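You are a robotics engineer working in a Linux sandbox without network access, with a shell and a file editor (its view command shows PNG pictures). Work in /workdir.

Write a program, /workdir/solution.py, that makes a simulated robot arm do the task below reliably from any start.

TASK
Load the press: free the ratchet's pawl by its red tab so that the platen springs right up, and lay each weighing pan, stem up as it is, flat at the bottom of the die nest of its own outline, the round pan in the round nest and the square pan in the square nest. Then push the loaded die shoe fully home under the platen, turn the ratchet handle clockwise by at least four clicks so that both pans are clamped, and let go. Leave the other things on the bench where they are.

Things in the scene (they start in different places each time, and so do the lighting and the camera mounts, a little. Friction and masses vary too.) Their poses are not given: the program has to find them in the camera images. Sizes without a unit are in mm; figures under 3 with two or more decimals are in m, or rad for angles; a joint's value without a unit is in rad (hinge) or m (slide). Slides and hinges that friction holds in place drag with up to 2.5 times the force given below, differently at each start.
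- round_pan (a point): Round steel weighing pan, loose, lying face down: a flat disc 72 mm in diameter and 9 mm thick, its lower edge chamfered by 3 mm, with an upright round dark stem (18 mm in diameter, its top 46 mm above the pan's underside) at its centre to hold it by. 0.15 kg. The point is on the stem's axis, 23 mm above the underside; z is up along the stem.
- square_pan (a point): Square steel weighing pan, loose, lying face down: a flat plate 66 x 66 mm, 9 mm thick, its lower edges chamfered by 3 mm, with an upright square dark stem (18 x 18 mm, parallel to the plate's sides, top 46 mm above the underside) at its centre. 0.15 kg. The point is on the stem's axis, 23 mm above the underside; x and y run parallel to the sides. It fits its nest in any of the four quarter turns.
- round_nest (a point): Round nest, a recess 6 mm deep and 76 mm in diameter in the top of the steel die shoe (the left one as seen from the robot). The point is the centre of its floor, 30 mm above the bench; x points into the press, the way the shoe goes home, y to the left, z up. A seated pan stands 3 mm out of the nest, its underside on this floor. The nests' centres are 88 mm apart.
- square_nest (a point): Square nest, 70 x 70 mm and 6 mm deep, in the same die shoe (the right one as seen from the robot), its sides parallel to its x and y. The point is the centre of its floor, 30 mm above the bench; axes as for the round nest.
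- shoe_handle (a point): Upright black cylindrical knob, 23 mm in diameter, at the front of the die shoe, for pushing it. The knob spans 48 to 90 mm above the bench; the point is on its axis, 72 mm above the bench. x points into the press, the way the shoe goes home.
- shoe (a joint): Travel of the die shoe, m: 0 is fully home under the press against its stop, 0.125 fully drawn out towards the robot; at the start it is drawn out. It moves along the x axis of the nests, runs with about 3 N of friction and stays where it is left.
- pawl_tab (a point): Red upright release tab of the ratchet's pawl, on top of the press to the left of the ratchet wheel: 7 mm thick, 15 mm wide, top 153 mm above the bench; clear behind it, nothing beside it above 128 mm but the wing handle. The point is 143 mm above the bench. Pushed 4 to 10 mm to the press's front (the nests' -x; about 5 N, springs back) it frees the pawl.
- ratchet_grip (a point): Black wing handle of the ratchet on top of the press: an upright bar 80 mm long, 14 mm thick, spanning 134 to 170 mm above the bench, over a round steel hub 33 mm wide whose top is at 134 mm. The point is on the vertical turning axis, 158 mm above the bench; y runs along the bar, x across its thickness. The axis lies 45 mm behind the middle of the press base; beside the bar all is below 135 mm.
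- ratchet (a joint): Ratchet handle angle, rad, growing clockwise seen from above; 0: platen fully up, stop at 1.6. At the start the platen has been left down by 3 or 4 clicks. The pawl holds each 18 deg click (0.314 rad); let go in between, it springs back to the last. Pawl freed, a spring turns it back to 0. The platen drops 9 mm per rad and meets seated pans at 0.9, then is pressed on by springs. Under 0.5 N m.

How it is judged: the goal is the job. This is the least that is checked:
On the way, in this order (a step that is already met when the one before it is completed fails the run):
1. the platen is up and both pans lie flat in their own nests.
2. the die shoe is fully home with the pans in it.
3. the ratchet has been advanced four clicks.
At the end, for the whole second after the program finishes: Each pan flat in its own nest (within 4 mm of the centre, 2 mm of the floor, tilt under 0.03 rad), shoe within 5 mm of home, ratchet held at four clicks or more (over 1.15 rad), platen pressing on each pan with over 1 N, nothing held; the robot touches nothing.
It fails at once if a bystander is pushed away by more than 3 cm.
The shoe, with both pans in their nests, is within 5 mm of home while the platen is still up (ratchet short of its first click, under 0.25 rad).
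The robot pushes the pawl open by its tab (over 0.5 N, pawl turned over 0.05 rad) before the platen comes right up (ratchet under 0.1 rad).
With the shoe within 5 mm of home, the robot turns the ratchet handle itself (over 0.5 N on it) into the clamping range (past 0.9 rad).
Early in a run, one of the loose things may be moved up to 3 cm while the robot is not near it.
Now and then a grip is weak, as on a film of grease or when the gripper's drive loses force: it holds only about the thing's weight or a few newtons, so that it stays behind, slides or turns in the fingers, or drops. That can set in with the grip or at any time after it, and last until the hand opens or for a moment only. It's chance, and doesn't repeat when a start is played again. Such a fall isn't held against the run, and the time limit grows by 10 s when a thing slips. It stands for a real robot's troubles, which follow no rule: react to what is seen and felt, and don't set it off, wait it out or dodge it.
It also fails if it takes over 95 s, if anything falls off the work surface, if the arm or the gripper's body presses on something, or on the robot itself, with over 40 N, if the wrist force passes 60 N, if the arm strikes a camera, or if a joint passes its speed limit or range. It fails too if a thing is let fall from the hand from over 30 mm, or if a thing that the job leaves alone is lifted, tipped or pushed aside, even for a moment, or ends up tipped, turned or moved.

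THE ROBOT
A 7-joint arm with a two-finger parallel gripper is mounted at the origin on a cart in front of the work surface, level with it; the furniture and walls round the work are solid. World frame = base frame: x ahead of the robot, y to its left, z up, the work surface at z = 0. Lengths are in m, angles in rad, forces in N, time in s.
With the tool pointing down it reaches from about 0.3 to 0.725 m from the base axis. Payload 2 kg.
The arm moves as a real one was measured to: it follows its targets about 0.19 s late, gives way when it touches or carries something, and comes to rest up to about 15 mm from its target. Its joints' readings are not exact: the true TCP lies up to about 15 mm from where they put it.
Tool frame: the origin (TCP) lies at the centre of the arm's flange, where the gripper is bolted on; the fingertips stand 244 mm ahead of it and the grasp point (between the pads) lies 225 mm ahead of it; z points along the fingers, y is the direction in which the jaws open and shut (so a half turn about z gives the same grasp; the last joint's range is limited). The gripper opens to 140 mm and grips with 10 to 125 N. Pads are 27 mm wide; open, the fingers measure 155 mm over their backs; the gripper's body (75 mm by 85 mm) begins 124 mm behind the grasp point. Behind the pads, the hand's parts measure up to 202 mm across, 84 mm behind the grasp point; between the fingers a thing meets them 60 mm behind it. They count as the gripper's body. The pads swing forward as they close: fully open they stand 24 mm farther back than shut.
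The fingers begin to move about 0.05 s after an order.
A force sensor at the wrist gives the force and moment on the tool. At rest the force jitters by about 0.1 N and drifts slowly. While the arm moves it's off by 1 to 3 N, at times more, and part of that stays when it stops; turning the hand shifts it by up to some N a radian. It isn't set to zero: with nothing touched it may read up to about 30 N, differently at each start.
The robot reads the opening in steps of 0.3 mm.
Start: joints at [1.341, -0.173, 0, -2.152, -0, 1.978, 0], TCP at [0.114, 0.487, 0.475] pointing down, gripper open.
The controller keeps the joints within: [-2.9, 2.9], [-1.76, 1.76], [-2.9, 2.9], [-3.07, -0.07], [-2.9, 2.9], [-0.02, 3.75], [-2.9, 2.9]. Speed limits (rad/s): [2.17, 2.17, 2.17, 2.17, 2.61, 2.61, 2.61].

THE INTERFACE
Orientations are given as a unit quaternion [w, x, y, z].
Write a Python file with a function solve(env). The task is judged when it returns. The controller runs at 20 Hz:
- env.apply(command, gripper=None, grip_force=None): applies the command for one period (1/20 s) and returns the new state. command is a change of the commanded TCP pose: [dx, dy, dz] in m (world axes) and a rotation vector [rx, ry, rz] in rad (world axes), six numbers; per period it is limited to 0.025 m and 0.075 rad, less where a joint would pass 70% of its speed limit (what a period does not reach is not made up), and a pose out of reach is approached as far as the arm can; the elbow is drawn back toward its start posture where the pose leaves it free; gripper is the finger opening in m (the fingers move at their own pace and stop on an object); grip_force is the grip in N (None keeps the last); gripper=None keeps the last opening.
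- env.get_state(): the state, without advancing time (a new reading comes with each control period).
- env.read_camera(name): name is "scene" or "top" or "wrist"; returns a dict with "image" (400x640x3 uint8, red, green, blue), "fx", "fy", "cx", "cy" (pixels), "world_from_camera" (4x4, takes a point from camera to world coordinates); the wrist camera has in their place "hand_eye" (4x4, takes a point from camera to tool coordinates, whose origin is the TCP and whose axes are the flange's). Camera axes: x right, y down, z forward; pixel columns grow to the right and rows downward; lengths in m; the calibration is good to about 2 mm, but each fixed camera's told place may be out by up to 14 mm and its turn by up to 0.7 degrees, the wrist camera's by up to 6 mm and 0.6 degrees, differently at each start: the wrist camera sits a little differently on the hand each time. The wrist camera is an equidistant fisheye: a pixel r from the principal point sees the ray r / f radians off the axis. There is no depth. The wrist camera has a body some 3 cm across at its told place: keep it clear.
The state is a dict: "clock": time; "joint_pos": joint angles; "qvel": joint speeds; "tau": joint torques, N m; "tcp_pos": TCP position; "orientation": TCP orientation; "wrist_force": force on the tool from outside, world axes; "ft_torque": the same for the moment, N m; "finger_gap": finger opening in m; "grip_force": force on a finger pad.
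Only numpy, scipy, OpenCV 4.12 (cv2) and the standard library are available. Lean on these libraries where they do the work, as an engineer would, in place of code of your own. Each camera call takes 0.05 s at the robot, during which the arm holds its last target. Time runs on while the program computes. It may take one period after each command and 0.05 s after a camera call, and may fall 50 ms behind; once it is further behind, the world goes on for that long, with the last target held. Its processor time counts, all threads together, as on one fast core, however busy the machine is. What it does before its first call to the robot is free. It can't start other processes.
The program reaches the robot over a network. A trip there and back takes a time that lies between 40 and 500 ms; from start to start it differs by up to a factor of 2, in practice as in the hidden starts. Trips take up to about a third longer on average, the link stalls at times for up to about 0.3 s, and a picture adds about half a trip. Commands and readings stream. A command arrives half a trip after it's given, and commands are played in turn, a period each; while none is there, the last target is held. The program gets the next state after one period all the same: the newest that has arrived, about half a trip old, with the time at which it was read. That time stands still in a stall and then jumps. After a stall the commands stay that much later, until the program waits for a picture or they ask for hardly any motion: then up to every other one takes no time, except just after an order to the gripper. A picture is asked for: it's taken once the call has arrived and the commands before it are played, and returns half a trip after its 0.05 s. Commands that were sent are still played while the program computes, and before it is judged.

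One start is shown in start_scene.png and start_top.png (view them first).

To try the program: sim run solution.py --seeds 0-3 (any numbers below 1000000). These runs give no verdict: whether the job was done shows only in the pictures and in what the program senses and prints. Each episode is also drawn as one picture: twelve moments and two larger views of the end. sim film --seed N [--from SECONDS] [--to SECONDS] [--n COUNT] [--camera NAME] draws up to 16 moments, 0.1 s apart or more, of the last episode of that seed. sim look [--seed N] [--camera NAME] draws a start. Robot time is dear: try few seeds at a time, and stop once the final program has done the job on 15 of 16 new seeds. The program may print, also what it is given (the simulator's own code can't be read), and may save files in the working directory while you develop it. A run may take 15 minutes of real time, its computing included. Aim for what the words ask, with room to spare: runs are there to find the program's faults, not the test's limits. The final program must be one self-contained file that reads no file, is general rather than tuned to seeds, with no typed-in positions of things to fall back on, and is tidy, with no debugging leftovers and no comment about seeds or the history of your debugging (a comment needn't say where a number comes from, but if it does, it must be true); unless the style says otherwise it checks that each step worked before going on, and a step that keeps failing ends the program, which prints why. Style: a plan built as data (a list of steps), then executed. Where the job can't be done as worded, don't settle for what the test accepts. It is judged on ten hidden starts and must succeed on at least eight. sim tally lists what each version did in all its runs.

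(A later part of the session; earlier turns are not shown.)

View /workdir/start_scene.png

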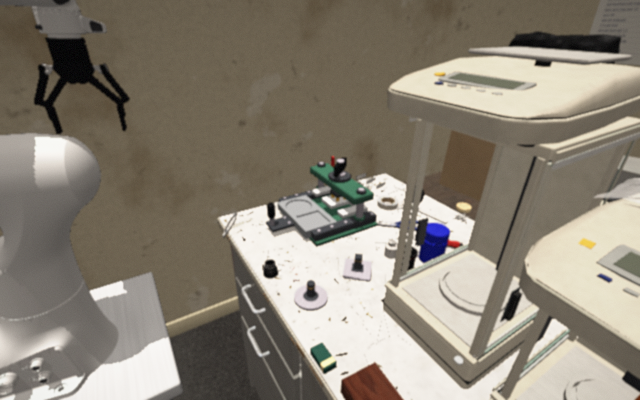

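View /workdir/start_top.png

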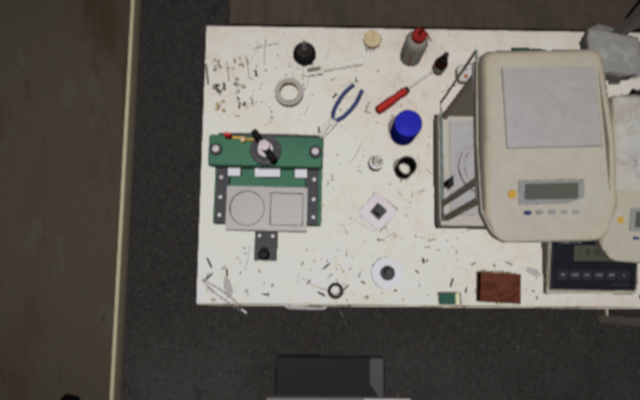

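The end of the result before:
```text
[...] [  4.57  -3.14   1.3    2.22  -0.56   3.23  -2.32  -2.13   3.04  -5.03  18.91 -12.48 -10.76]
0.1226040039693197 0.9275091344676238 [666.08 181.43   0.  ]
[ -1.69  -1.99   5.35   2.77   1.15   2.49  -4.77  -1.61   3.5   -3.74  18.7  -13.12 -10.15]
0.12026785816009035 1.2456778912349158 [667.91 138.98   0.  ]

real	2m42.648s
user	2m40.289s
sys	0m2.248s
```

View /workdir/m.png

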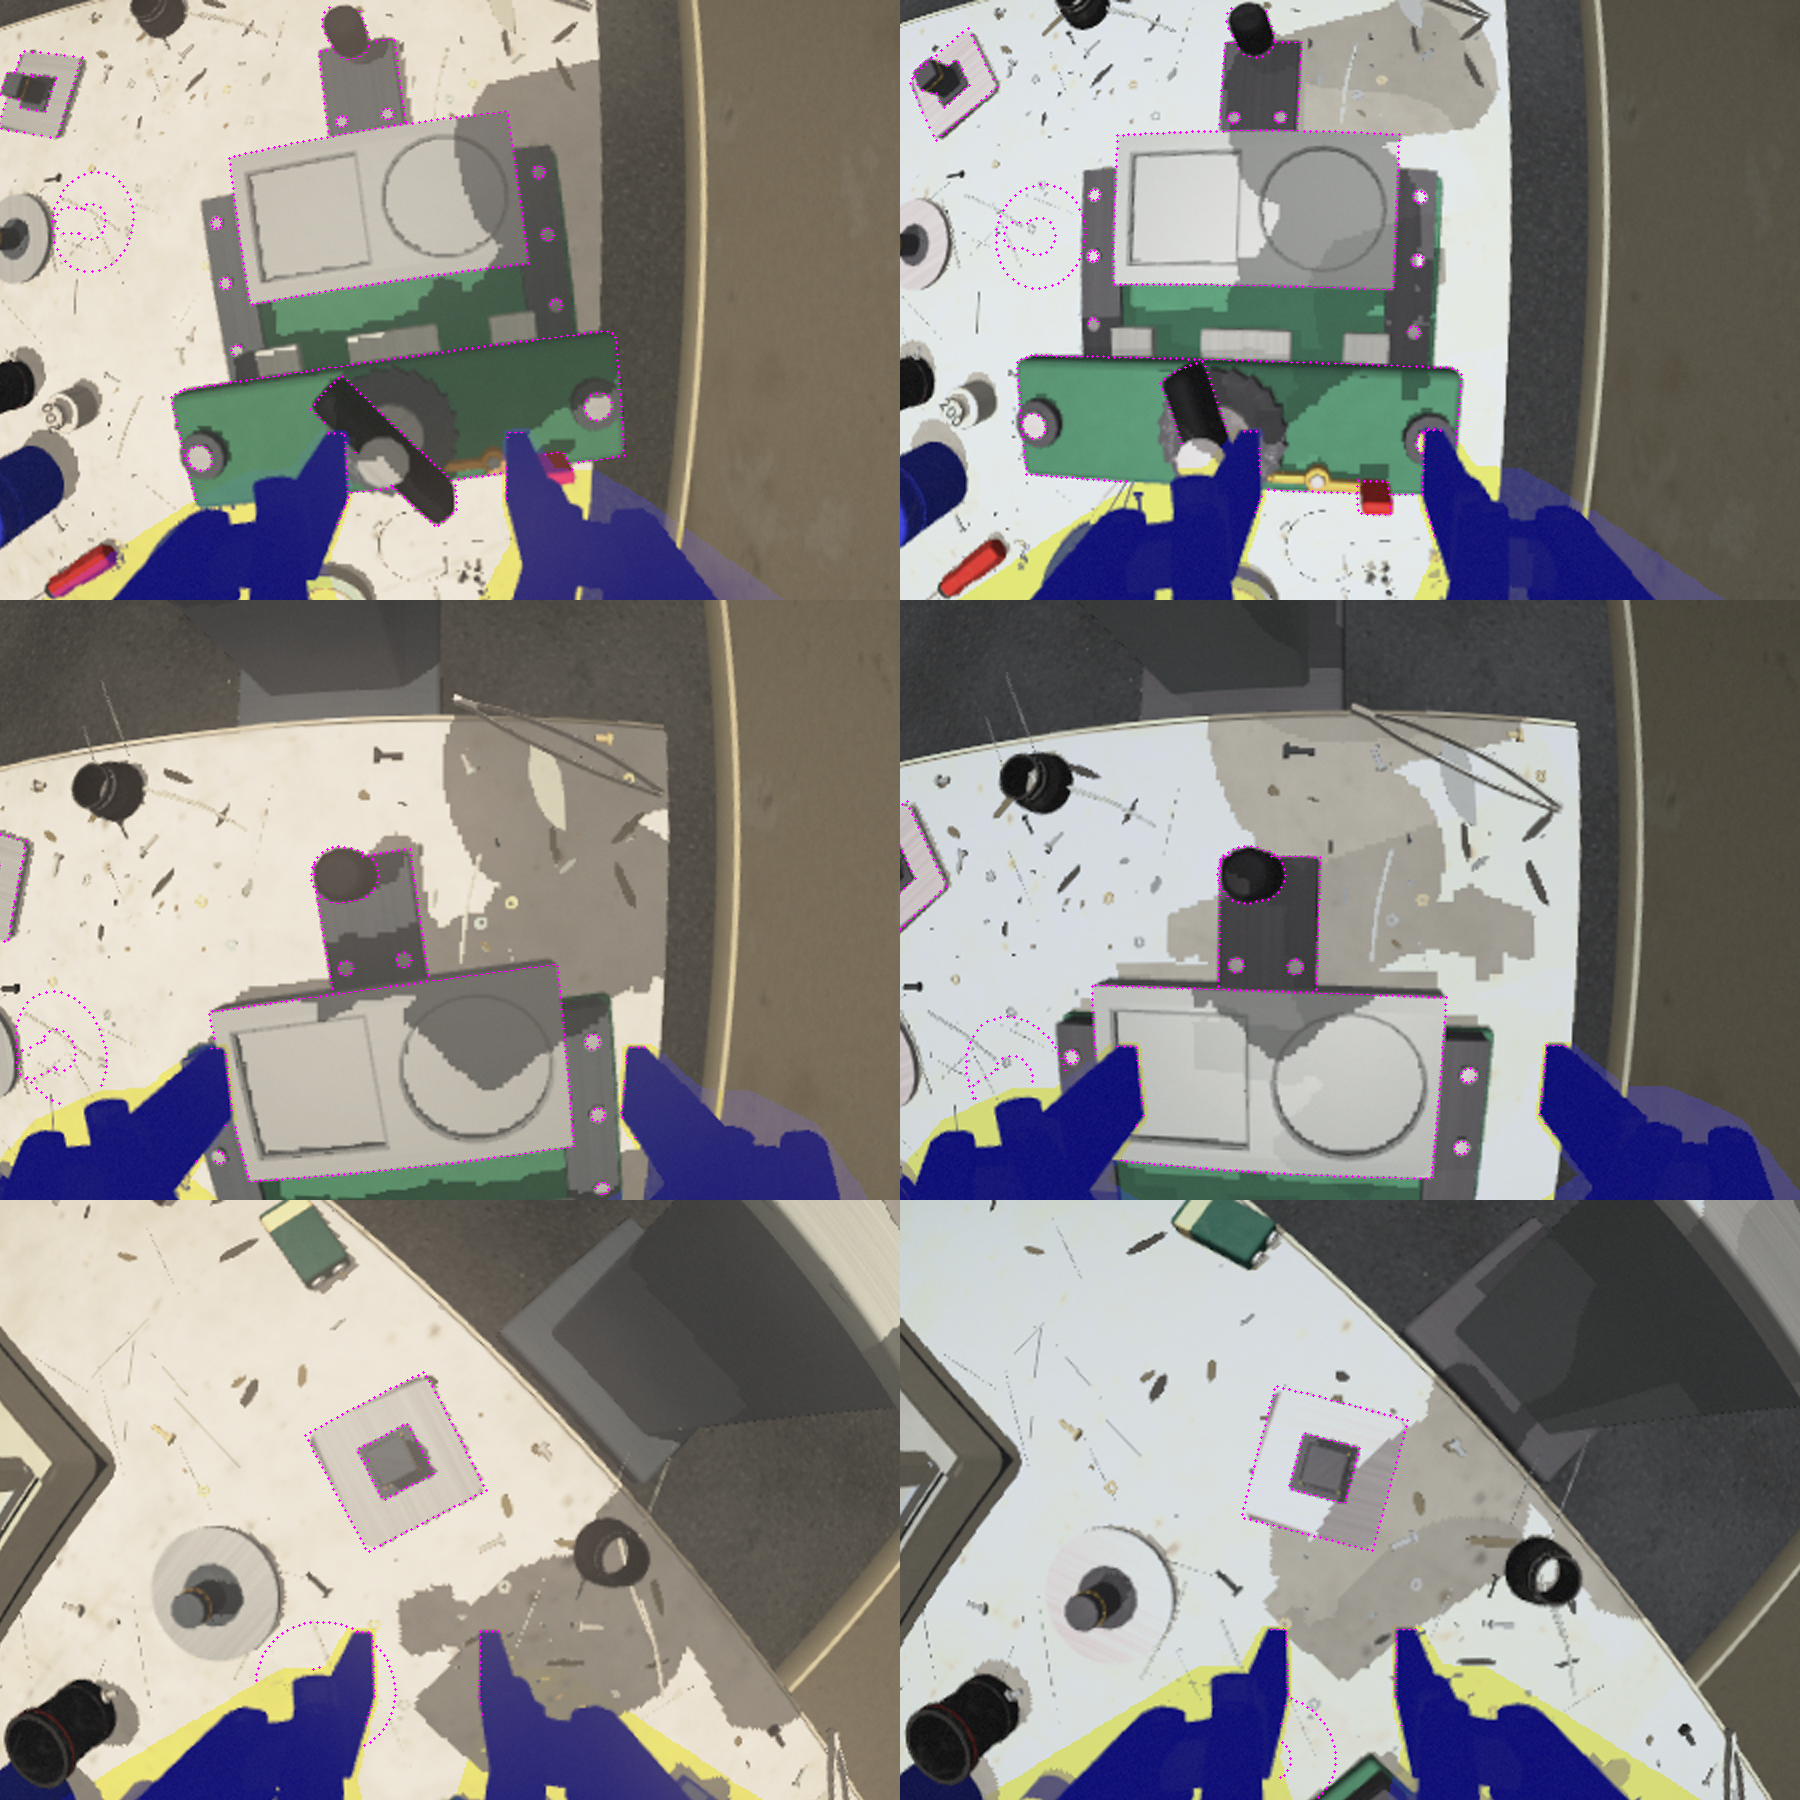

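```bash
cd /workdir; cat > solution.py <<'E'
"""Load the press: free the pawl, seat both pans, push the shoe home and clamp.

The top camera says roughly where the press is. From then on, outline models are fitted to wrist
pictures. Each picture of the press and the fingertips also refines the camera mount and the joint
offsets, so that hand and things are known in one frame whose z = 0 is the bench.
The job itself is the list PLAN at the end of the file.
"""
from collections import deque
from dataclasses import dataclass, replace
from itertools import product
from typing import Callable

import cv2
import numpy as np
from scipy.ndimage import maximum_filter
from scipy.optimize import least_squares
from scipy.spatial.transform import Rotation

cv2.setNumThreads(1)
MM = 1e-3
QUARTER = np.pi / 2


class StepFailed(Exception):
    """A step did not have the effect it should."""


def require(condition, complaint):
    if not condition:
        raise StepFailed(complaint)


# ---------------------------------------------------------------- geometry

def frame(position=(0, 0, 0), rotvec=(0, 0, 0)):
    """4x4 pose from a position in m and a rotation vector."""
    pose = np.eye(4)
    pose[:3, :3] = cv2.Rodrigues(np.array(rotvec, float))[0]
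    pose[:3, 3] = position
    return pose


def at(x=0.0, y=0.0, z=0.0, yaw=0.0):
    """Level pose from a position in mm and a turn about z."""
    return frame(np.array([x, y, z]) * MM, (0, 0, yaw))


def place_of(pose):
    """Position of a pose in mm."""
    return pose[:3, 3] / MM


def yaw_of(pose):
    return np.arctan2(pose[1, 0], pose[0, 0])


def level(pose, height):
    """The level pose over another one at a height (mm) above the bench."""
    return at(*place_of(pose)[:2], height, yaw_of(pose))


def transform(pose, points):
    return points @ pose[:3, :3].T + pose[:3, 3]


def relative(base, pose):
    return np.linalg.inv(base) @ pose


def twist(start, end):
    """Shift and rotation vector, in world axes, from one pose to another."""
    turn = Rotation.from_matrix(end[:3, :3] @ start[:3, :3].T)
    return np.r_[end[:3, 3] - start[:3, 3], turn.as_rotvec()]


def twisted(pose, change):
    """The pose after a shift and a rotation about its own origin, in world axes."""
    result = frame(pose[:3, 3] + change[:3], change[3:])
    result[:3, :3] = result[:3, :3] @ pose[:3, :3]
    return result


def wrap(angle, period):
    return (angle + period / 2) % period - period / 2


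# ---------------------------------------------------------------- models of the things (mm)

FIXED, SLIDING, TURNING = range(3)
BRIGHT, DARK, GREEN, RED, ANY = range(5)


@dataclass
class Shape:
    """A convex part. `cue` is how it stands out from its surroundings; None if it only hides others."""
    corners: np.ndarray
    cue: int | None = None
    joint: int = FIXED


@dataclass
class Thing:
    """A model (layers of shapes, uppermost first) with its estimated pose and joints."""
    layers: list
    pose: np.ndarray
    travel: float = 0.0
    angle: float = 0.0

    def moved(self, offset):
        return replace(self, pose=self.pose @ offset)

    def to_world(self, points, joints):
        if self.travel or self.angle:
            joints = np.reshape(joints, (-1, 1))
            points = np.where(joints == TURNING, transform(at(yaw=-self.angle), points), points)
            points = points - (joints == SLIDING) * np.array([self.travel, 0, 0])
        return transform(self.pose, points)


def box(xs, ys, zs):
    return np.array(list(product(xs, ys, zs))) * MM


def cylinder(x, y, radius, zs):
    angles = np.linspace(0, 2 * np.pi, 32, endpoint=False)
    return np.array([(x + radius * np.cos(a), y + radius * np.sin(a), z) for a in angles for z in zs]) * MM


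# The press's frame lies on the bench under the ratchet's axis, with x the way the shoe goes home.
SIDES = (-1, 1)
CLICK = np.radians(18)
FULL_TRAVEL = 125
TAB_BACK, TAB_Y = 28, 77
KNOB_X, KNOB_RADIUS = -105, 11.5
NEST_FLOOR, SHOE_TOP = 30, 36
NEST_Y = {"round": 44, "square": -44}
PRESS = [
    [Shape(box((-6.5, 6.5), (-39, 39), (136, 168)), DARK, TURNING),                         # wing handle
     Shape(cylinder(0, 0, 12, (171,))),                                                     # its cap
     Shape(box((TAB_BACK - 7, TAB_BACK), (TAB_Y - 7.5, TAB_Y + 7.5), (127, 153)), RED),     # pawl tab
     Shape(cylinder(KNOB_X, 0, KNOB_RADIUS, (50, 88)), DARK, SLIDING),                      # shoe knob
     *[Shape(cylinder(0, 105.2 * side, 7.1, (126.7,)), BRIGHT) for side in SIDES]],         # column tops
    [Shape(box((-33.3, 33.3), (-121, 121), (95.5, 113.2)), GREEN)],                         # crossbar
    [Shape(box((-45, 45), (-100, 100), (40, 65)))],                                         # platen
    [Shape(box((-49.2, 49.2), (-90.2, 90.2), (SHOE_TOP,)), BRIGHT, SLIDING),                # shoe
     *[Shape(cylinder(-60, 15 * side, 3.8, (26.5,)), BRIGHT, SLIDING) for side in SIDES],   # screw heads
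     *[Shape(cylinder(x, 104.2 * side, 3.8, (37.5,)), BRIGHT) for side in SIDES for x in (-130, -90, -45)]],
    [Shape(box((-115.4, -40), (-25.6, 25.6), (18.5,)), DARK, SLIDING)],                     # knob's tongue
]
PANS = {    # stem and collar, then the plate
    "round": [[Shape(cylinder(0, 0, 9, (10, 45)), DARK), Shape(cylinder(0, 0, 16, (9, 11)), DARK)],
              [Shape(cylinder(0, 0, 36, (9,)), ANY)]],
    "square": [[Shape(box((-9, 9), (-9, 9), (10, 45)), DARK), Shape(box((-14, 14), (-14, 14), (9, 11)), DARK)],
               [Shape(box((-33, 33), (-33, 33), (9,)), ANY)]],
}
STEM_WIDTH = 18
PAD_HALF_WIDTH = 13.5
WIDE_OPEN = 140


def tip_rise(gap):
    """How much farther back the fingertips stand at an opening than when shut (they swing on links)."""
    return 99.9 - np.sqrt(100 ** 2 - (gap / 2 - 4.9) ** 2)


def fingertip_layers(gap):
    """The pads' ends in the hand frame, whose origin is at the shut fingertips and whose z is up."""
    inner, tip = gap / 2, tip_rise(gap)
    pads = [Shape(box((-12.9, 12.9), side * (inner + np.array([0.2, 7.1])), (tip, tip + 40)), DARK) for side in SIDES]
    roots = [Shape(box((-15, 15), side * (inner + np.array([-1, 22])), (tip + 38, tip + 70))) for side in SIDES]
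    return [pads + roots]


def gripper_layers(gap):
    """Generous hulls of the whole gripper in the hand frame, to mask it in the wrist picture."""
    inner, tip = gap / 2, tip_rise(gap)
    profile = [(inner - 1, inner + 9, tip), (inner - 1, inner + 10, tip + 45), (inner - 1, inner + 22, tip + 50),
               (inner - 1, inner + 30, tip + 75), (inner / 5, inner / 3 + 66, 144)]
    shapes = [Shape(box((-8, 38), (-40, 40), (142, 184)))]
    for side in SIDES:
        sections = [box((-14.5, 14.5), (side * near, side * far), (z,)) for near, far, z in profile]
        shapes += [Shape(np.vstack(pair)) for pair in zip(sections, sections[1:])]
    return [shapes]


# ---------------------------------------------------------------- vision

@dataclass
class Edges:
    """Points on a model's visible outlines, with their pixels and outward normals."""
    points: np.ndarray
    joints: np.ndarray
    cues: np.ndarray
    pixels: np.ndarray
    normals: np.ndarray


class View:
    """A wrist picture with its camera pose, to which models are fitted by their outlines."""

    CUE_MIX = np.float32([(1, 0, 0), (-1, 0, 0), (0, 1, 0), (0, 0, 0.5), (0, 0, 0)])
    FEWEST_POINTS = 15

    def __init__(self, shot, camera):
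        self.camera = camera
        self.focal = np.array([shot["fx"], shot["fy"]])
        self.centre = np.array([shot["cx"], shot["cy"]])
        self.image = shot["image"]
        self.hidden = np.zeros(self.image.shape[:2], np.uint8)
        self._gradients = {}

    def to_camera(self, points):
        return (points - self.camera[:3, 3]) @ self.camera[:3, :3]

    def project(self, points):
        local = self.to_camera(points)
        radius = np.hypot(local[:, 0], local[:, 1]) + 1e-12
        return self.centre + self.focal * local[:, :2] * (np.arctan2(radius, local[:, 2]) / radius)[:, None]

    def silhouette(self, thing, shape, spacing):
        """Evenly spaced model points round a shape's outline, and their pixels."""
        rays = self.to_camera(thing.to_world(shape.corners, shape.joint))
        ahead = rays.mean(0) / np.linalg.norm(rays.mean(0))
        flat = (rays / (rays @ ahead)[:, None])[:, :2] * self.focal
        hull = cv2.convexHull(flat.astype(np.float32), returnPoints=False).ravel()
        hull = np.append(hull, hull[0])
        length = np.append(0, np.cumsum(np.linalg.norm(np.diff(flat[hull], axis=0), axis=1)))
        stations = np.linspace(0, length[-1], min(max(int(length[-1] / spacing), 8), 400), endpoint=False)
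        points = np.column_stack([np.interp(stations, length, axis) for axis in shape.corners[hull].T])
        return points, self.project(thing.to_world(points, shape.joint))

    def hide(self, thing):
        """Disregard the pixels that a thing covers."""
        for shape in sum(thing.layers, []):
            cv2.fillPoly(self.hidden, [np.int32(self.silhouette(thing, shape, 3)[1].round())], 1)

    def edges(self, thing, spacing=3, foremost=False):
        """The outline points of a thing that can be seen; nothing else hides a foremost thing."""
        covered = np.zeros_like(self.hidden) if foremost else self.hidden.copy()
        limit = np.array(covered.shape[::-1]) - 1
        rows = []
        for layer in thing.layers:
            outlines = [(shape, *self.silhouette(thing, shape, spacing)) for shape in layer]
            for _, _, pixels in outlines:
                cv2.fillPoly(covered, [np.int32(pixels.round())], 1)
            for shape, points, pixels in outlines:
                if shape.cue is None:
                    continue
                along = np.roll(pixels, -1, 0) - np.roll(pixels, 1, 0)
                normals = along[:, ::-1] * (1, -1) / (np.linalg.norm(along, axis=1, keepdims=True) + 1e-9)
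                u, v = np.clip(pixels + 2.5 * normals, 0, limit).round().astype(int).T
                seen = (covered[v, u] == 0) & np.all((pixels > 3) & (pixels < limit - 3), axis=1)
                rows.append((points[seen], np.full(seen.sum(), shape.joint), np.full(seen.sum(), shape.cue),
                             pixels[seen], normals[seen]))
        return Edges(*map(np.concatenate, zip(*rows)))

    def gradients(self, blur):
        """Gradients in u and v of brightness, greenness and redness; about 1 at a faint edge."""
        if blur not in self._gradients:
            red, green, blue = cv2.split(cv2.GaussianBlur(np.float32(self.image), (0, 0), blur))
            grey = (red + green + blue) / 3 + 20
            planes = cv2.merge([grey, (green - (red + blue) / 2) / grey, (red - green) / grey])
            gain = np.full_like(planes, 2.5 * (blur + 0.5))
            gain[..., 0] /= cv2.blur(grey, (15, 15))
            self._gradients[blur] = [cv2.Sobel(planes, -1, *order) * gain for order in ((1, 0), (0, 1))]
        return self._gradients[blur]

    def response(self, edges, offsets, blur=0.7):
        """How strongly each edge point shows its cue at each of some pixel offsets."""
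        where = np.float32(edges.pixels[:, None] + offsets)
        du, dv = (cv2.remap(plane, where, None, cv2.INTER_LINEAR) for plane in self.gradients(blur))
        normals = np.float32(edges.normals)
        inward = -(du * normals[:, :1, None] + dv * normals[:, 1:, None])
        result = (inward @ self.CUE_MIX[edges.cues][..., None])[..., 0]
        either = edges.cues == ANY
        result[either] = np.linalg.norm(inward[either] * np.float32((1, 2, 2)), axis=2)
        return result

    def score(self, thing, joint=None):
        """Mean edge support, at most 1, of a thing's outlines, or of those on one of its joints."""
        edges = self.edges(thing)
        chosen = np.full(len(edges.joints), True) if joint is None else edges.joints == joint
        if chosen.sum() < self.FEWEST_POINTS:
            return 0.0
        offsets = edges.normals[:, None] * np.array([-0.7, 0, 0.7])[:, None]
        return float(np.tanh(self.response(edges, offsets).max(1))[chosen].mean())

    def search(self, guesses, reach, stride=2, foremost=False):
        """The best of some guesses, each slid in its own plane by up to `reach` mm."""
        steps = np.arange(-(reach // stride), reach // stride + 1) * stride
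        shifts = np.array(list(product(steps, steps)), float)
        best, best_score = guesses[0], -np.inf
        for guess in guesses:
            edges = self.edges(guess, 6, foremost)
            if len(edges.points) < self.FEWEST_POINTS:
                continue
            world = guess.to_world(edges.points, edges.joints)
            slopes = np.stack([self.project(world + MM * guess.pose[:3, k]) - edges.pixels for k in (0, 1)], 1)
            support = np.tanh(self.response(edges, shifts @ slopes, blur=1.5) / 2)
            scores = support.sum(0) / (len(support) + 10)
            if scores.max() > best_score:
                best, best_score = guess.moved(at(*shifts[scores.argmax()])), scores.max()
        return best

    def match(self, edges, window):
        """For each edge point, the nearby peak of its cue along the normal, and a weight for it."""
        steps = np.arange(-window - 1, window + 1.1, 0.25)
        profile = cv2.GaussianBlur(self.response(edges, edges.normals[:, None] * steps[:, None]), (7, 1), 1.5)
        peaks = (profile == maximum_filter(profile, (1, 3))) & (np.abs(steps) <= window)
        merit = np.tanh(np.maximum(profile, 0) / 2) * peaks
        pick = (merit * np.exp(-0.5 * (steps / window) ** 2)).argmax(1)
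        return edges.pixels + edges.normals * steps[pick, None], merit[np.arange(len(pick)), pick]

    def adjust(self, build, root, windows, foremost=()):
        """Robustly fit unknowns, whose prior covariance is root @ root.T, to the picture's edges.

        `build` takes a change of the unknowns to a camera pose and a list of things; `foremost`
        are indices into that list. Returns the best change and its covariance.
        """
        def staged(x):
            self.camera, things = build(root @ x)
            return things

        def residuals(x, matches, window):
            things, terms = staged(x), [x]
            for index, edges, found, weights in matches:
                pixels = self.project(things[index].to_world(edges.points, edges.joints))
                miss = np.sum((pixels - found) * edges.normals, axis=1) * 2 / window
                terms.append(weights * np.sign(miss) * np.sqrt(np.log1p(miss ** 2)))
            return np.concatenate(terms)

        solution = np.zeros(root.shape[1])
        for window in windows:
            outlines = [self.edges(thing, foremost=i in foremost) for i, thing in enumerate(staged(solution))]
            matches = [(i, edges, *self.match(edges, window)) for i, edges in enumerate(outlines)
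                       if len(edges.points) >= self.FEWEST_POINTS]
            result = least_squares(residuals, solution, args=(matches, window), x_scale=5, ftol=1e-2, max_nfev=5)
            solution = result.x
        staged(solution)
        return root @ solution, root @ np.linalg.solve(result.jac.T @ result.jac, root.T)

    def fit(self, thing, shift, turn, windows=(3, 1.5)):
        """Refine a thing's pose, which may be out by about `shift` (mm) and `turn` (rad) on its own axes."""
        camera = self.camera

        def build(change):
            return camera, [thing.moved(frame(change[:3], change[3:]))]

        spread = np.r_[np.array(shift) * MM, turn]
        change, _ = self.adjust(build, np.diag(spread)[:, spread > 0], windows)
        return build(change)[1][0]

    def dark_spots(self, height, count):
        """Places (mm) within the arm's reach where a stem-sized dark spot has a bright surround."""
        cell = 3
        grid = np.stack(np.meshgrid(np.arange(280, 740, cell), np.arange(-450, 450, cell), [height]), -1)[:, :, 0]
        where = np.float32(self.project(grid.reshape(-1, 3) * MM)).reshape(*grid.shape[:2], 2)
        grey = cv2.blur(cv2.cvtColor(self.image, cv2.COLOR_RGB2GRAY), (3, 3))
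        plan = np.log(cv2.remap(grey, where, None, cv2.INTER_LINEAR) + np.float32(30))
        plan = cv2.GaussianBlur(plan, (0, 0), 4 / cell)
        ring = np.round(cylinder(0, 0, 27 / cell, (0,))[::2, :2] / MM).astype(int)
        surround = np.sort([np.roll(plan, offset, (0, 1)) for offset in ring], axis=0)[4]
        contrast = surround - cv2.blur(plan, (5, 5))
        contrast[cv2.remap(self.hidden, where, None, cv2.INTER_NEAREST, borderValue=1) > 0] = 0
        peaks = (contrast == maximum_filter(contrast, 15)) & (contrast > 0.08)
        return grid[peaks][np.argsort(-contrast[peaks])[:count], :2]


def rough_press_pose(shot):
    """The press's pose from the green of its base and crossbar in the top picture."""
    red, green, blue = cv2.split(np.float32(shot["image"]))
    mask = np.uint8((green > 1.2 * red + 4) & (green > 1.08 * blue + 2))
    mask = cv2.morphologyEx(cv2.medianBlur(mask, 3), cv2.MORPH_CLOSE, np.ones((11, 11), np.uint8))
    outlines = cv2.findContours(mask, cv2.RETR_EXTERNAL, cv2.CHAIN_APPROX_NONE)[0]
    require(outlines, "nothing green in the top picture")
    pixels = max(outlines, key=cv2.contourArea)[:, 0]
    camera = shot["world_from_camera"]
    rays = np.c_[(pixels - (shot["cx"], shot["cy"])) / (shot["fx"], shot["fy"]), np.ones(len(pixels))]
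    rays = rays @ camera[:3, :3].T
    points = (camera[:3, 3] + rays * ((113 * MM - camera[2, 3]) / rays[:, 2:]))[:, :2] / MM
    corners = cv2.boxPoints(cv2.minAreaRect(np.float32(points)))
    short, long = sorted(np.diff(corners[:3], axis=0), key=np.linalg.norm)
    require(190 < np.linalg.norm(long) < 300, "the green thing in the top picture is not the press's size")
    centre = corners.mean(0)
    inward = short * np.sign(short @ centre)
    axis = centre + inward / 2 - 33 * inward / np.linalg.norm(inward)
    return at(*axis, 0, np.arctan2(inward[1], inward[0]))


# ---------------------------------------------------------------- the arm

PERIOD = 0.05
LINKS = [frame((a, 0, 0), (alpha, 0, 0)) @ frame((0, 0, d)) for a, d, alpha in [
    (0, 0.333, 0), (0, 0, -QUARTER), (0, 0.316, QUARTER), (0.0825, 0, QUARTER),
    (-0.0825, 0.384, -QUARTER), (0, 0, QUARTER), (0.088, 0.107, QUARTER)]]
TOOL_TO_HAND = frame((0, 0, 0.244), (np.pi, 0, 0))      # its own inverse


def link_poses(joints):
    poses = [np.eye(4)]
    for link, angle in zip(LINKS, joints):
        poses.append(poses[-1] @ link @ frame(rotvec=(0, 0, angle)))
    return np.array(poses[1:])


def jacobian(joints):
    poses = link_poses(joints)
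    axes = poses[:, :3, 2]
    return np.hstack([np.cross(axes, poses[-1, :3, 3] - poses[:, :3, 3]), axes]).T


class Arm:
    """Steers the hand frame, making up for the soft arm's joint friction and sag."""

    JOINT_STIFFNESS = np.diag([40.0, 30, 50, 25, 35, 25, 10])
    TOOL_STIFFNESS = np.diag([400.0] * 3 + [15.0] * 3)
    FRICTION = np.array([0.25, 0.85, 0.25, 0.72, 0.65, 0.7, 0.22])
    SAG = np.array([0, -0.55, 0, 0, 0.2, -0.1, 0])
    TRIM_LIMIT = np.array([0.015] * 3 + [0.08] * 3)
    LAG_PERIODS = 7
    FORCE_LIMIT = 35

    def __init__(self, env):
        self.env = env
        self.state = env.get_state()
        self.offsets = np.zeros(7)
        self.commanded = link_poses(self.state["joint_pos"])[-1]
        self.target = self.pose
        self.recent = deque([self.target] * self.LAG_PERIODS, self.LAG_PERIODS)
        self.track = deque([place_of(self.target)] * 4, 4)
        self.forces = deque([self.state["wrist_force"]] * 4, 4)
        self.zero = self.state["wrist_force"]
        self.slack = np.zeros(7)
        self.trim = np.zeros(6)
        self.opening, self.grip_force = WIDE_OPEN, 60
        self.holding = False

    @property
    def pose(self):
        return link_poses(self.state["joint_pos"] + self.offsets)[-1] @ TOOL_TO_HAND

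    @property
    def gap(self):
        return self.state["finger_gap"] / MM

    @property
    def force(self):
        return np.mean(self.forces, axis=0) - self.zero

    @property
    def speed(self):
        """The fingertips' speed in mm/s."""
        return np.linalg.norm(self.track[-1] - self.track[0]) / (PERIOD * (len(self.track) - 1))

    def tare(self):
        self.zero = np.mean(self.forces, axis=0)

    def tick(self, target=None, yielding=None):
        """One control period. Errors along the direction `yielding` are left uncorrected."""
        previous = self.target
        self.target = previous if target is None else target
        self.recent.append(self.target)
        jac = jacobian(self.state["joint_pos"])
        inverse = np.linalg.pinv(jac)

        def in_joints(pose, change):
            return inverse @ twist(pose @ TOOL_TO_HAND, twisted(pose, change) @ TOOL_TO_HAND)

        # `slack` is the share of each joint's friction that is fed forward, signed like its motion.
        self.slack += in_joints(previous, twist(previous, self.target)) / 0.003
        pace = twist(self.recent[0], self.target)
        if yielding is not None or (np.linalg.norm(pace[:3]) < 0.006 and np.linalg.norm(pace[3:]) < 0.02):
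            pose = self.pose
            error = twist(pose, self.recent[0])
            if yielding is not None:
                error -= yielding * (error @ yielding)
            error = np.clip(error, -self.TRIM_LIMIT / 5, self.TRIM_LIMIT / 5)
            self.slack += np.clip(in_joints(pose, error) / 0.03, -0.15, 0.15)
            self.trim = np.clip(self.trim + 1.2 * PERIOD * error, -self.TRIM_LIMIT, self.TRIM_LIMIT)
        elif np.linalg.norm(pace[:3]) > 0.025:
            self.trim *= 0.85
        self.slack = np.clip(self.slack, -1, 1)

        stiffness = self.JOINT_STIFFNESS + jac.T @ self.TOOL_STIFFNESS @ jac
        lead = np.linalg.solve(stiffness, self.FRICTION * self.slack + self.SAG) - self.offsets
        command = twist(self.commanded, twisted(twisted(self.target, self.trim) @ TOOL_TO_HAND, jac @ lead))
        command /= max(1, np.linalg.norm(command[:3]) / 0.024, np.linalg.norm(command[3:]) / 0.072,
                       np.abs(inverse @ command).max() / 0.065)
        self.commanded = twisted(self.commanded, command)
        before = np.linalg.norm(self.force)
        self.state = self.env.apply(command, gripper=self.opening * MM, grip_force=self.grip_force)
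        self.forces.append(self.state["wrist_force"])
        self.track.append(place_of(self.pose))
        require(not before <= self.FORCE_LIMIT < np.linalg.norm(self.force), "the hand ran into something")
        require(not self.holding or self.gap > STEM_WIDTH - 5, "the pan slipped out of the fingers")

    def move(self, *goals, speed=280, turn_speed=1.2):
        """Go through some poses in straight lines (peak speeds in mm/s and rad/s), rounding the corners."""
        start, legs, begin = self.target, [], 0
        for first, second in zip((start, *goals), goals):
            change = twist(first, second)
            length, angle = np.linalg.norm(change[:3]) / MM, np.linalg.norm(change[3:])
            cruise = max(length / speed, angle / turn_speed)
            ramp = int(np.clip(np.sqrt(cruise) * 12, 2, 8))
            rates = np.convolve(np.ones(int(cruise / PERIOD) + 1), np.hanning(ramp + 2)[1:-1])
            legs.append((begin, np.cumsum(rates) / rates.sum(), change))
            begin += len(rates) - ramp // 2
        for period in range(max(begin + len(shares) for begin, shares, _ in legs)):
            target = start
            for begin, shares, change in legs:
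                if period >= begin:
                    target = twisted(target, change * shares[min(period - begin, len(shares) - 1)])
            self.tick(target)

    def settle(self, tolerance=1.0, patience=2.0):
        """Wait, for a while at most, until the hand rests within `tolerance` mm of its target."""
        for period in range(int(patience / PERIOD)):
            self.tick()
            error = twist(self.pose, self.target)
            close = np.linalg.norm(error[:3]) < tolerance * MM and np.linalg.norm(error[3:]) < 0.012 * tolerance
            if period >= 4 and close and self.speed < 5:
                return

    def wait(self, seconds, yielding=None):
        for _ in range(round(seconds / PERIOD)):
            self.tick(yielding=yielding)

    def drive(self, direction, rate, limit, until):
        """Advance the target along a unit twist (m or rad, and per second) until a condition holds."""
        for _ in range(int(limit / rate / PERIOD)):
            if until():
                return True
            self.tick(twisted(self.target, direction * rate * PERIOD), yielding=direction)
        return until()

    def set_jaws(self, opening, yielding=None):
        """Move the fingers and wait until they stand."""
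        self.opening = opening
        gaps = deque(maxlen=3)
        initial, last_clock = self.gap, None
        for _ in range(30):
            self.tick(yielding=yielding)
            if self.state["clock"] != last_clock:
                gaps.append(self.gap)
            last_clock = self.state["clock"]
            blocked = len(gaps) == gaps.maxlen and np.ptp(gaps) < 0.4 and abs(self.gap - initial) > 2
            if blocked or abs(self.gap - opening) < 1:
                return


def along(axis):
    """The unit twist of a shift along an axis."""
    return np.r_[axis, 0, 0, 0]


DOWN = along((0, 0, -1))
CLOCKWISE = np.array([0, 0, 0, 0, 0, -1.0])


# ---------------------------------------------------------------- what is known of the bench

class Cell:
    """The arm, and running estimates of its calibration, the press and the pans."""

    MOUNT, OFFSETS, PLACE, TRAVEL, ANGLE = slice(0, 6), slice(6, 13), slice(13, 16), 16, 17
    PRIOR = np.r_[[0.003] * 3, [0.005] * 3, 1e-4, [0.004] * 3, [0.012] * 3, 0.01, 0.01, 0.03, 0.004, 0.05]
    DRIFT = np.r_[[1e-4] * 3, [3e-4] * 3, 0, [5e-4] * 6, 5e-4, 5e-4, 0.002, 0.002, 0.04]

    def __init__(self, env):
        self.env = env
        self.arm = Arm(env)
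        self.estimate = np.zeros(len(self.PRIOR))
        self.covariance = np.diag(self.PRIOR ** 2)
        self.pans = {}          # kind -> Thing, where last seen
        self.seated = set()
        self.told_mount = None

    def press_for(self, estimate):
        x, y, yaw = estimate[self.PLACE]
        return Thing(PRESS, frame((x, y, 0), (0, 0, yaw)), estimate[self.TRAVEL], estimate[self.ANGLE])

    @property
    def press(self):
        return self.press_for(self.estimate)

    @press.setter
    def press(self, thing):
        self.estimate[self.PLACE] = *thing.pose[:2, 3], yaw_of(thing.pose)
        self.estimate[self.TRAVEL], self.estimate[self.ANGLE] = thing.travel, thing.angle

    @property
    def shoe(self):
        return self.press.pose @ at(-self.press.travel / MM)

    def nest(self, kind):
        return self.shoe @ at(0, NEST_Y[kind], NEST_FLOOR)

    def is_over_press(self, pose, margin=0):
        x, y, _ = place_of(relative(self.press.pose, pose))
        return -self.press.travel / MM - 50 - margin < x < 50 + margin and abs(y) < 120 + margin

    def stage(self, change=0.0):
        """The camera pose and [fingertips, press] that follow from a change of the estimate."""
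        estimate = self.estimate + change
        tool = link_poses(self.arm.state["joint_pos"] + estimate[self.OFFSETS])[-1]
        mount = twisted(self.told_mount, estimate[self.MOUNT])
        return tool @ mount, [Thing(self.fingertips, tool @ TOOL_TO_HAND), self.press_for(estimate)]

    def picture(self):
        """A wrist picture with the gripper masked."""
        shot = self.env.read_camera("wrist")
        self.arm.state = self.env.get_state()
        self.told_mount = shot["hand_eye"]
        self.fingertips = fingertip_layers(self.arm.gap)
        view = View(shot, self.stage()[0])
        view.hide(Thing(gripper_layers(self.arm.gap), self.arm.pose))
        return view

    def refine(self, view, hiding=(), windows=(4, 2, 1.5)):
        """Update calibration and press from a picture, leaving out what the pans cover."""
        gripper_mask = view.hidden.copy()
        for pan in [*hiding, *(Thing(PANS[kind], self.nest(kind)) for kind in self.seated)]:
            view.hide(pan)
        root = np.linalg.cholesky(self.covariance + np.diag(self.DRIFT ** 2))
        change, self.covariance = view.adjust(self.stage, root, windows, foremost=[0] if self.arm.gap > 30 else [])
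        self.estimate += change
        self.arm.offsets = self.estimate[self.OFFSETS].copy()

    def look(self):
        view = self.picture()
        self.refine(view)
        return view

    def read_ratchet(self):
        """The handle's angle as a new picture shows it."""
        view = self.picture()
        guesses = [replace(self.press, angle=angle) for angle in np.arange(11) * CLICK / 2]
        self.press = max(guesses, key=lambda guess: view.score(guess, TURNING))
        self.refine(view)
        require(view.score(self.press, TURNING) > 0.45, "the wing handle can't be made out")
        return self.press.angle

    def spot_pan(self, view, kind):
        """Look for a pan, first where it was last seen, then all over the picture. True if it is found."""
        yaws = np.arange(6) * QUARTER / 6 if kind == "square" else [0]

        def fitted(guess):
            if self.is_over_press(guess.pose):
                return view.fit(guess, (3, 3, 3), (0.05, 0.05, 0.15))
            return view.fit(guess, (3, 3, 0), (0, 0, 0.15))

        pan = fitted(view.search([self.pans[kind]], 36)) if kind in self.pans else None
        if pan is None or pan_likeness(view, pan) < PAN_LIKENESS:
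            places = [at(x, y, base) for base in (0, SHOE_TOP - 2) for x, y in view.dark_spots(base + 15, 10)
                      if self.is_over_press(at(x, y)) == (base > 0)]
            guesses = [view.search([Thing(PANS[kind], place @ at(yaw=yaw)) for yaw in yaws], 12) for place in places]
            guesses.sort(key=view.score, reverse=True)
            pan = max(map(fitted, guesses[:3]), key=lambda guess: pan_likeness(view, guess), default=None)
        if pan is None or pan_likeness(view, pan) < PAN_LIKENESS:
            return False
        self.pans[kind] = pan
        return True


PAN_LIKENESS = 0.6


def stem_of(pan):
    return replace(pan, layers=pan.layers[:1])


def pan_likeness(view, pan):
    """Near 1 only if both the dark stem and the plate's outline are where the model has them."""
    stem = [replace(shape, cue=None) for shape in pan.layers[0]]
    plate = replace(pan, layers=[stem, pan.layers[1]])
    return max(view.score(stem_of(pan)), 0) * np.sqrt(view.score(plate))


# ---------------------------------------------------------------- the steps (mm)

ABOVE_PRESS = 195       # fingertip height that clears the wing handle
ABOVE_SHOE = 108        # fingertip height that clears the knob and seated pans' stems
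GRASP_HEIGHT = 18       # fingertips above a pan's underside
GRASP_OPENING = 56
GRASP_YAW = {"round": 0.7, "square": 0.45}      # the hand sticks out least sideways near these turns
SURVEY_POSES = [at(530, -20, 210, 0.7), at(590, 0, 210), at(500, 100, 210)]


def rise(cell, height):
    """The pose straight above the hand, at least at a height."""
    return level(cell.arm.pose, max(height, place_of(cell.arm.pose)[2]))


def go_over(cell, goal, height):
    """Go to a pose by way of a safe height."""
    cell.arm.move(rise(cell, height), level(goal, max(height, place_of(goal)[2])), goal)


def behind_tab(press_pose, clearance, height):
    """The wide open hand with the inside of its far pad facing the back of the tab."""
    return press_pose @ at(TAB_BACK + clearance - WIDE_OPEN / 2, TAB_Y, height - tip_rise(WIDE_OPEN), QUARTER)


def find_press(cell):
    arm = cell.arm
    rough = rough_press_pose(cell.env.read_camera("top"))
    arm.opening = WIDE_OPEN
    arm.move(behind_tab(rough, 0, 225))
    arm.settle(5)
    cell.estimate[:], cell.covariance = 0, np.diag(cell.PRIOR ** 2)
    view = cell.picture()
    expected = cell.stage()[1][0]
    seen = view.search([expected], 10, stride=1, foremost=True)
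    cell.estimate[:3] = -TOOL_TO_HAND[:3, :3] @ relative(expected.pose, seen.pose)[:3, 3]
    view.camera = cell.stage()[0]
    guesses = [Thing(PRESS, rough @ at(yaw=yaw), (FULL_TRAVEL - 3) * MM, 3.5 * CLICK)
               for yaw in np.linspace(-0.08, 0.08, 5)]
    press = view.search(guesses, 45, stride=3)
    cell.press = view.search([replace(press, angle=clicks * CLICK) for clicks in (3, 4)], 2, stride=1)
    cell.refine(view, windows=(7, 5, 3, 1.5))
    require(view.score(cell.press) > 0.6, "the press's outlines don't match the wrist picture")


def free_pawl(cell):
    arm = cell.arm
    arm.opening = WIDE_OPEN
    arm.move(behind_tab(cell.press.pose, 12, 175), behind_tab(cell.press.pose, 9, 138), speed=140)
    arm.settle(2)
    cell.look()
    arm.tare()
    inward = cell.press.pose[:3, 0]
    touching = behind_tab(cell.press.pose, 0, 137)
    arm.move(touching, speed=50)

    def pushed():
        return (place_of(touching) - place_of(arm.pose)) @ inward

    arm.drive(along(-inward), 0.03, 0.06, lambda: pushed() > 6.5 or arm.force @ inward > 12)
    arm.wait(0.7, along(inward))
    arm.move(behind_tab(cell.press.pose, 8, 139), speed=100)
    arm.move(behind_tab(cell.press.pose, 8, 220))
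    arm.settle(6)


def check_platen_up(cell):
    angle = cell.read_ratchet()
    require(angle < 0.1, f"the ratchet still stands at {angle:.2f} rad")


def survey(cell, kinds):
    """Look over the bench from above until all of some pans have been seen."""
    missing = list(kinds)
    for pose in SURVEY_POSES:
        cell.arm.move(rise(cell, ABOVE_PRESS), pose)
        cell.arm.settle(6)
        view = cell.look()
        missing = [kind for kind in missing if not cell.spot_pan(view, kind)]
        if not missing:
            return
    raise StepFailed(f"no upright {' or '.join(missing)} pan can be seen")


def grasp_pose(cell, kind):
    pan = cell.pans[kind].pose
    wanted = yaw_of(cell.press.pose) if cell.is_over_press(pan, 40) else GRASP_YAW[kind]
    turn = wanted - yaw_of(pan)
    if kind == "square":
        turn -= wrap(turn, QUARTER)
    return pan @ at(0, 0, GRASP_HEIGHT, turn)


def pick(cell, kind):
    """Grip a pan by its stem; returns its pose in the hand frame."""
    arm = cell.arm
    arm.opening = GRASP_OPENING
    go_over(cell, grasp_pose(cell, kind) @ at(z=55), ABOVE_SHOE)
    for _ in range(4):
        arm.settle(3)
        if not cell.spot_pan(cell.look(), kind):
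            survey(cell, [kind])
        elif np.hypot(*place_of(relative(grasp_pose(cell, kind), arm.pose))[:2]) < 12:
            break
        go_over(cell, grasp_pose(cell, kind) @ at(z=55), ABOVE_SHOE)
    else:
        raise StepFailed(f"the {kind} pan is not where it was seen")
    grasp = grasp_pose(cell, kind)
    arm.move(grasp @ at(z=38), grasp, speed=90)
    arm.settle(1.5)
    arm.set_jaws(0, along(grasp[:3, 1]))
    require(abs(arm.gap - STEM_WIDTH) < 2.5, f"the fingers shut to {arm.gap:.1f} mm, not on the stem")
    arm.holding = True
    # The jaws centre and square the stem, so only its place on the pads remains.
    x, _, z = place_of(relative(arm.pose, cell.pans[kind].pose))
    return at(x, 0, z)


def measure_held(cell, kind, held):
    """Look at the pan in the hand and the press under it; returns the pan's pose in the hand frame."""
    view = cell.picture()
    pan = Thing(PANS[kind], cell.arm.pose @ held)
    pivot = at(z=32)
    slid = [pan.moved(at(z=-drop) @ pivot @ frame(rotvec=(0, pitch, 0)) @ np.linalg.inv(pivot))
            for drop in (0, 8, 16, 24) for pitch in (-0.2, 0, 0.2)]
    firm = view.fit(pan, (1.5, 0.7, 1.5), (0.005, 0.015, 0.01))
    loose = view.fit(view.search(slid, 6, stride=1), (3, 1, 4), (0.005, 0.08, 0.01))
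    pan = loose if view.score(loose) > view.score(firm) + 0.08 else firm
    held = relative(cell.arm.pose, pan.pose)
    cell.refine(view, hiding=[pan])
    return held


def load_pan(cell, kind):
    arm = cell.arm
    cell.seated.discard(kind)
    held = pick(cell, kind)

    def over_nest(height, aside=0.0):
        return cell.nest(kind) @ at(0, aside, height - NEST_FLOOR) @ np.linalg.inv(held)

    # Carry it low, and come in along the line of the nests, between the knob and the crossbar.
    side = place_of(relative(cell.shoe, arm.pose))[1]
    crosses_other = any(min(side, NEST_Y[kind]) < NEST_Y[other] < max(side, NEST_Y[kind]) for other in cell.seated)
    height = 92 if crosses_other else 64
    route = [rise(cell, height + GRASP_HEIGHT), over_nest(height)]
    if abs(side) > 140:
        route.insert(1, over_nest(height, np.sign(side) * 110 - NEST_Y[kind]))
    try:
        arm.move(route[0], speed=140)
        arm.move(*route[1:], speed=220)
        arm.settle(2)
        held = measure_held(cell, kind, held)
        arm.move(over_nest(SHOE_TOP + 5), speed=60)
        arm.settle(0.8)
        arm.tare()
        arm.drive(DOWN, 0.02, 0.024, lambda: arm.force[2] > 4)
        arm.wait(0.2, DOWN)
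    finally:
        lying = arm.pose @ held
        cell.pans[kind] = Thing(PANS[kind], level(lying, NEST_FLOOR if cell.is_over_press(lying) else 0))
        arm.holding = False
    arm.set_jaws(GRASP_OPENING, DOWN)
    arm.move(rise(cell, ABOVE_SHOE), speed=160)
    arm.settle(5)


def check_pan_seated(cell, kind):
    view = cell.picture()
    cell.refine(view, hiding=[cell.pans[kind]])
    require_in_nest(cell, view, kind)
    cell.seated.add(kind)


def require_in_nest(cell, view, kind):
    """Goes by the stem and its collar, as the plate's edge is easily mistaken for the nest's."""
    stem = stem_of(Thing(PANS[kind], cell.nest(kind)))
    stem = view.fit(view.search([stem], 10, stride=1), (3, 3, 0), (0, 0, 0.1 * (kind == "square")))
    require(view.score(stem) > 0.55, f"the {kind} pan is not in its nest")
    offset = relative(cell.nest(kind), stem.pose)
    off_centre = np.linalg.norm(place_of(offset)[:2], np.inf if kind == "square" else 2)
    overhang = off_centre + 30 * abs(yaw_of(offset)) - 2
    require(overhang < 1.0, f"the {kind} pan overlaps the rim of its nest by {overhang:.1f} mm")


def push_shoe(cell):
    """Push with the fingers a little apart, so that the knob centres itself between them."""
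    arm = cell.arm
    arm.opening = 8
    contact_x = KNOB_X - KNOB_RADIUS - PAD_HALF_WIDTH + 1
    go_over(cell, cell.shoe @ at(contact_x - 12, 0, 58), ABOVE_SHOE)
    arm.settle(2.5)
    arm.tare()
    inward = cell.press.pose[:3, 0]

    def remaining():
        return contact_x - place_of(relative(cell.press.pose, arm.pose))[0]

    arm.drive(along(inward), 0.08, 0.2, lambda: remaining() < 25 or -arm.force @ inward > 18)
    arm.drive(along(inward), 0.04, 0.1, lambda: -arm.force @ inward > 14 and arm.speed < 8)
    cell.press = replace(cell.press, travel=max(remaining(), 0) * MM)
    arm.move(cell.shoe @ at(contact_x - 10, 0, 60), speed=160)
    arm.move(cell.shoe @ at(contact_x - 10, 0, ABOVE_PRESS))
    arm.opening = 90
    arm.move(cell.press.pose @ at(-40, 0, ABOVE_PRESS, QUARTER))
    arm.settle(5)


def check_shoe_home(cell):
    view = cell.picture()
    guesses = [replace(cell.press, travel=cell.press.travel + step * MM) for step in range(-6, 13, 3)]
    cell.press = max(guesses, key=lambda guess: view.score(guess, SLIDING))
    cell.refine(view)
    require(view.score(cell.press, SLIDING) > 0.4, "the shoe can't be made out")
    require(cell.press.travel < 2.5 * MM, f"the shoe is {cell.press.travel / MM:.1f} mm short of home")


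def turn_ratchet(cell):
    arm = cell.arm

    def on_handle(height, angle):
        return cell.press.pose @ at(0, 0, height, QUARTER - angle)

    def turned():
        return QUARTER - yaw_of(relative(cell.press.pose, arm.pose))

    arm.opening, arm.grip_force = GRASP_OPENING, 90
    go_over(cell, on_handle(ABOVE_PRESS - 10, cell.press.angle), ABOVE_PRESS - 10)
    arm.move(on_handle(143, cell.press.angle), speed=90)
    arm.settle(1.5)
    arm.tare()
    arm.set_jaws(0, along(arm.pose[:3, 1]))
    require(10 < arm.gap < 27, f"the fingers shut to {arm.gap:.1f} mm, not on the handle")
    # Overshoot the fourth click by half a click, then ease the handle back onto the pawl.
    arm.move(on_handle(143, 4.4 * CLICK), turn_speed=0.9)
    arm.wait(0.3, CLOCKWISE)
    arm.drive(CLOCKWISE, 0.2, 0.15, lambda: turned() > 4.4 * CLICK)
    arm.move(on_handle(143, 4.05 * CLICK), turn_speed=0.5)
    arm.set_jaws(GRASP_OPENING, CLOCKWISE)
    arm.move(rise(cell, ABOVE_PRESS), speed=160)
    arm.opening = 110
    arm.move(on_handle(ABOVE_PRESS + 10, 4 * CLICK) @ at(15))
    arm.settle(5)


def check_clamped(cell):
    angle = cell.read_ratchet()
    require(angle > 3.7 * CLICK, f"the ratchet holds at only {angle:.2f} rad")


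def back_off(cell):
    """After a failure: stop pushing, open the hand and lift it clear."""
    arm = cell.arm
    arm.holding = False
    arm.move(arm.pose)
    arm.set_jaws(max(arm.opening, GRASP_OPENING))
    arm.move(rise(cell, ABOVE_SHOE if place_of(arm.pose)[2] < ABOVE_SHOE else ABOVE_PRESS), speed=160)


# ---------------------------------------------------------------- the plan

@dataclass
class Step:
    """`act` raises StepFailed on trouble it meets itself; `check` looks at the outcome afterwards."""
    name: str
    act: Callable
    check: Callable | None = None
    args: tuple = ()
    tries: int = 3


PLAN = [
    Step("find the press", find_press),
    Step("free the pawl", free_pawl, check_platen_up),
    Step("find the pans", survey, args=(("round", "square"),), tries=2),
    Step("load the round pan", load_pan, check_pan_seated, ("round",), tries=4),
    Step("load the square pan", load_pan, check_pan_seated, ("square",), tries=4),
    Step("push the shoe home", push_shoe, check_shoe_home),
    Step("turn the ratchet four clicks", turn_ratchet, check_clamped, tries=4),
]


def carry_out(cell, step):
    """Try a step until it has worked; False if it keeps failing."""
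    for attempt in range(1, step.tries + 1):
        try:
            if attempt > 1:
                back_off(cell)
            step.act(cell, *step.args)
            if step.check:
                step.check(cell, *step.args)
        except StepFailed as failure:
            print(f"{cell.arm.state['clock']:5.1f} s  {step.name}, try {attempt}: {failure}")
        else:
            print(f"{cell.arm.state['clock']:5.1f} s  {step.name}: done")
            return True
    return False


def solve(env):
    cell = Cell(env)
    for step in PLAN:
        if not carry_out(cell, step):
            print(f"Giving up: could not {step.name} in {step.tries} tries.")
            return
    print("The press is loaded and clamped.")
E
cat > hooks.py <<'E'

# ---- development hooks
import pickle,os,time,sys,traceback
np.set_printoptions(precision=1,suppress=True,linewidth=200)
LOG=[];SHOTS=[]
def who(): return '/'.join(f.name for f in traceback.extract_stack()[-5:-2] if f.name not in('solve','carry_out'))
_t=Arm.tick
def tick(s,*a,**k):
    try:_t(s,*a,**k)
    finally:
        f=sys._getframe(1);LOG.append((s.state,s.target,s.pose,s.force,s.trim.copy(),s.slack.copy(),f.f_back.f_code.co_name+'.'+f.f_code.co_name))
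Arm.tick=tick
_r=Cell.refine
def refine(s,v,hiding=(),**k):
    e=s.estimate.copy();_r(s,v,hiding,**k)
    SHOTS.append(dict(t=s.arm.state['clock'],img=v.image,cam=v.camera,hid=v.hidden,th=[('press',s.press.pose,s.press.travel,s.press.angle)]+[('round' if p.layers is PANS['round'] else 'square',p.pose,0,0) for p in hiding],state=s.arm.state,est=s.estimate.copy(),e0=e,hand=s.arm.pose,who=sys._getframe(1).f_code.co_name))
Cell.refine=refine
_s=Cell.spot_pan
def spot(s,v,k):
    r=_s(s,v,k)
    if r: SHOTS[-1]['th'].append((k,s.pans[k].pose,0,0))
    else: print('   not spotted',k)
    return r
Cell.spot_pan=spot
_m=measure_held
def measure_held(c,k,h):
    r=_m(c,k,h);print('   held',place_of(h),place_of(r),twist(np.eye(4),r)[3:]*57.3,'gap %.1f'%c.arm.gap,'grip %.0f'%c.arm.state['grip_force']);c._h=(k,r);return r
_j=Arm.set_jaws
def sj(s,o,*a):
    c=CELL[0]
    if o>0 and getattr(c,'_h',None):
        k,h=c._h;c._h=None;r=relative(c.nest(k),s.pose@h);print('   release',place_of(r),twist(np.eye(4),r)[3:]*57.3,s.force)
    return _j(s,o,*a)
Arm.set_jaws=sj
_f=View.fit
def fit(v,t,*a,**k):
    r=_f(v,t,*a,**k)
    if len(t.layers)==1:
        k='round' if t.layers[0] is PANS['round'][0] else 'square';o=relative(CELL[0].nest(k),r.pose);print('   seated',k,place_of(o)[:2],'%.1f deg score %.2f'%(yaw_of(o)*57.3,v.score(r)));SHOTS[-1]['th'].append((k,r.pose,0,0))
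    return r
View.fit=fit
CELL=[];_i=Cell.__init__
def init(s,e):_i(s,e);CELL[:]=[s]
Cell.__init__=init
_solve=solve
def solve(env):
    LOG.clear();SHOTS.clear()
    try:_solve(env)
    finally:
        n='d/r%d.pkl'%(time.time_ns()//1000%10**7);pickle.dump((LOG,SHOTS),open(n,'wb'));print(n)
E
cat > go.sh <<'E'
cat solution.py hooks.py > dev.py; sim run dev.py --seeds $1
E
cat > rv.py <<'E'
from solution import *
import pickle,sys
np.set_printoptions(precision=1,suppress=True,linewidth=220)
K=dict(fx=309.7069,fy=309.7069,cx=322.0786,cy=198.5239)
def vw(s):
    v=View(dict(K,image=s['img']),s['cam']);v.hide(Thing(gripper_layers(s['state']['finger_gap']*1e3),s['hand']));return v
def things(s): return [Thing(PRESS if k=='press' else PANS[k],*r) for k,*r in s['th']]
if __name__=='__main__':
  L,S=pickle.load(open(sys.argv[1],'rb'))
  if len(sys.argv)>3:
    for st,tg,p,f,tr,sl,w in L[::int(sys.argv[4]) if len(sys.argv)>4 else 2]:
        if float(sys.argv[2])<=st['clock']<=float(sys.argv[3]): e=twist(tg,p)*1e3;print('%.2f'%st['clock'],w,place_of(p),'e',e[:3],e[3:].astype(int),'F',f,'g %.1f %.0f'%(st['finger_gap']*1e3,st['grip_force']))
  else:
    out=[]
    for s in S:
        v=vw(s);T=things(s);print('%.1f'%s['t'],s['who'],s['est']*1e3,['%.2f'%v.score(T[0],j) for j in(None,1,2)],[(place_of(t.pose),'%.2f'%pan_likeness(v,t)) for t in T[1:]])
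        k=1.5;I=cv2.resize(v.image,None,fx=k,fy=k,interpolation=cv2.INTER_CUBIC)
        for t in T:
            for p in v.edges(t,4).pixels: u,w=((p+.5)*k-.5).round().astype(int);I[w,u]=(255,0,255);I[w,u+1]=(255,0,255)
        I=I[:480,180:780].copy();cv2.putText(I,'%.1f %s'%(s['t'],s['who']),(5,20),0,.6,(255,0,0),2);out.append(I[...,::-1])
    while len(out)%3:out.append(out[0]*0)
    cv2.imwrite('m.png',np.vstack([np.hstack(out[i:i+3]) for i in range(0,len(out),3)]))
E
sh go.sh 6
```

```text
seed 6: ran (40.13 s, 1.88 s of it while the program computed)
  peaks (forces smoothed over 0.04 s; joint_speed as a share of its limit): {'wrist_N': 6.07, 'joint_speed': 0.34}
  printed:
      4.2 s  find the press: done
     12.5 s  free the pawl: done
     15.1 s  find the pans: done
     21.4 s  load the round pan, try 1: the fingers shut to 14.5 mm, not on the stem
     27.8 s  load the round pan, try 2: the fingers shut to 14.9 mm, not on the stem
     33.1 s  load the round pan, try 3: the fingers shut to 14.5 mm, not on the stem
     38.8 s  load the round pan, try 4: the fingers shut to 14.9 mm, not on the stem
    Giving up: could not load the round pan in 4 tries.
    d/r2343337.pkl
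seed 6 drawn, picture: /workdir/pics/film_4_6.png
1 run
```

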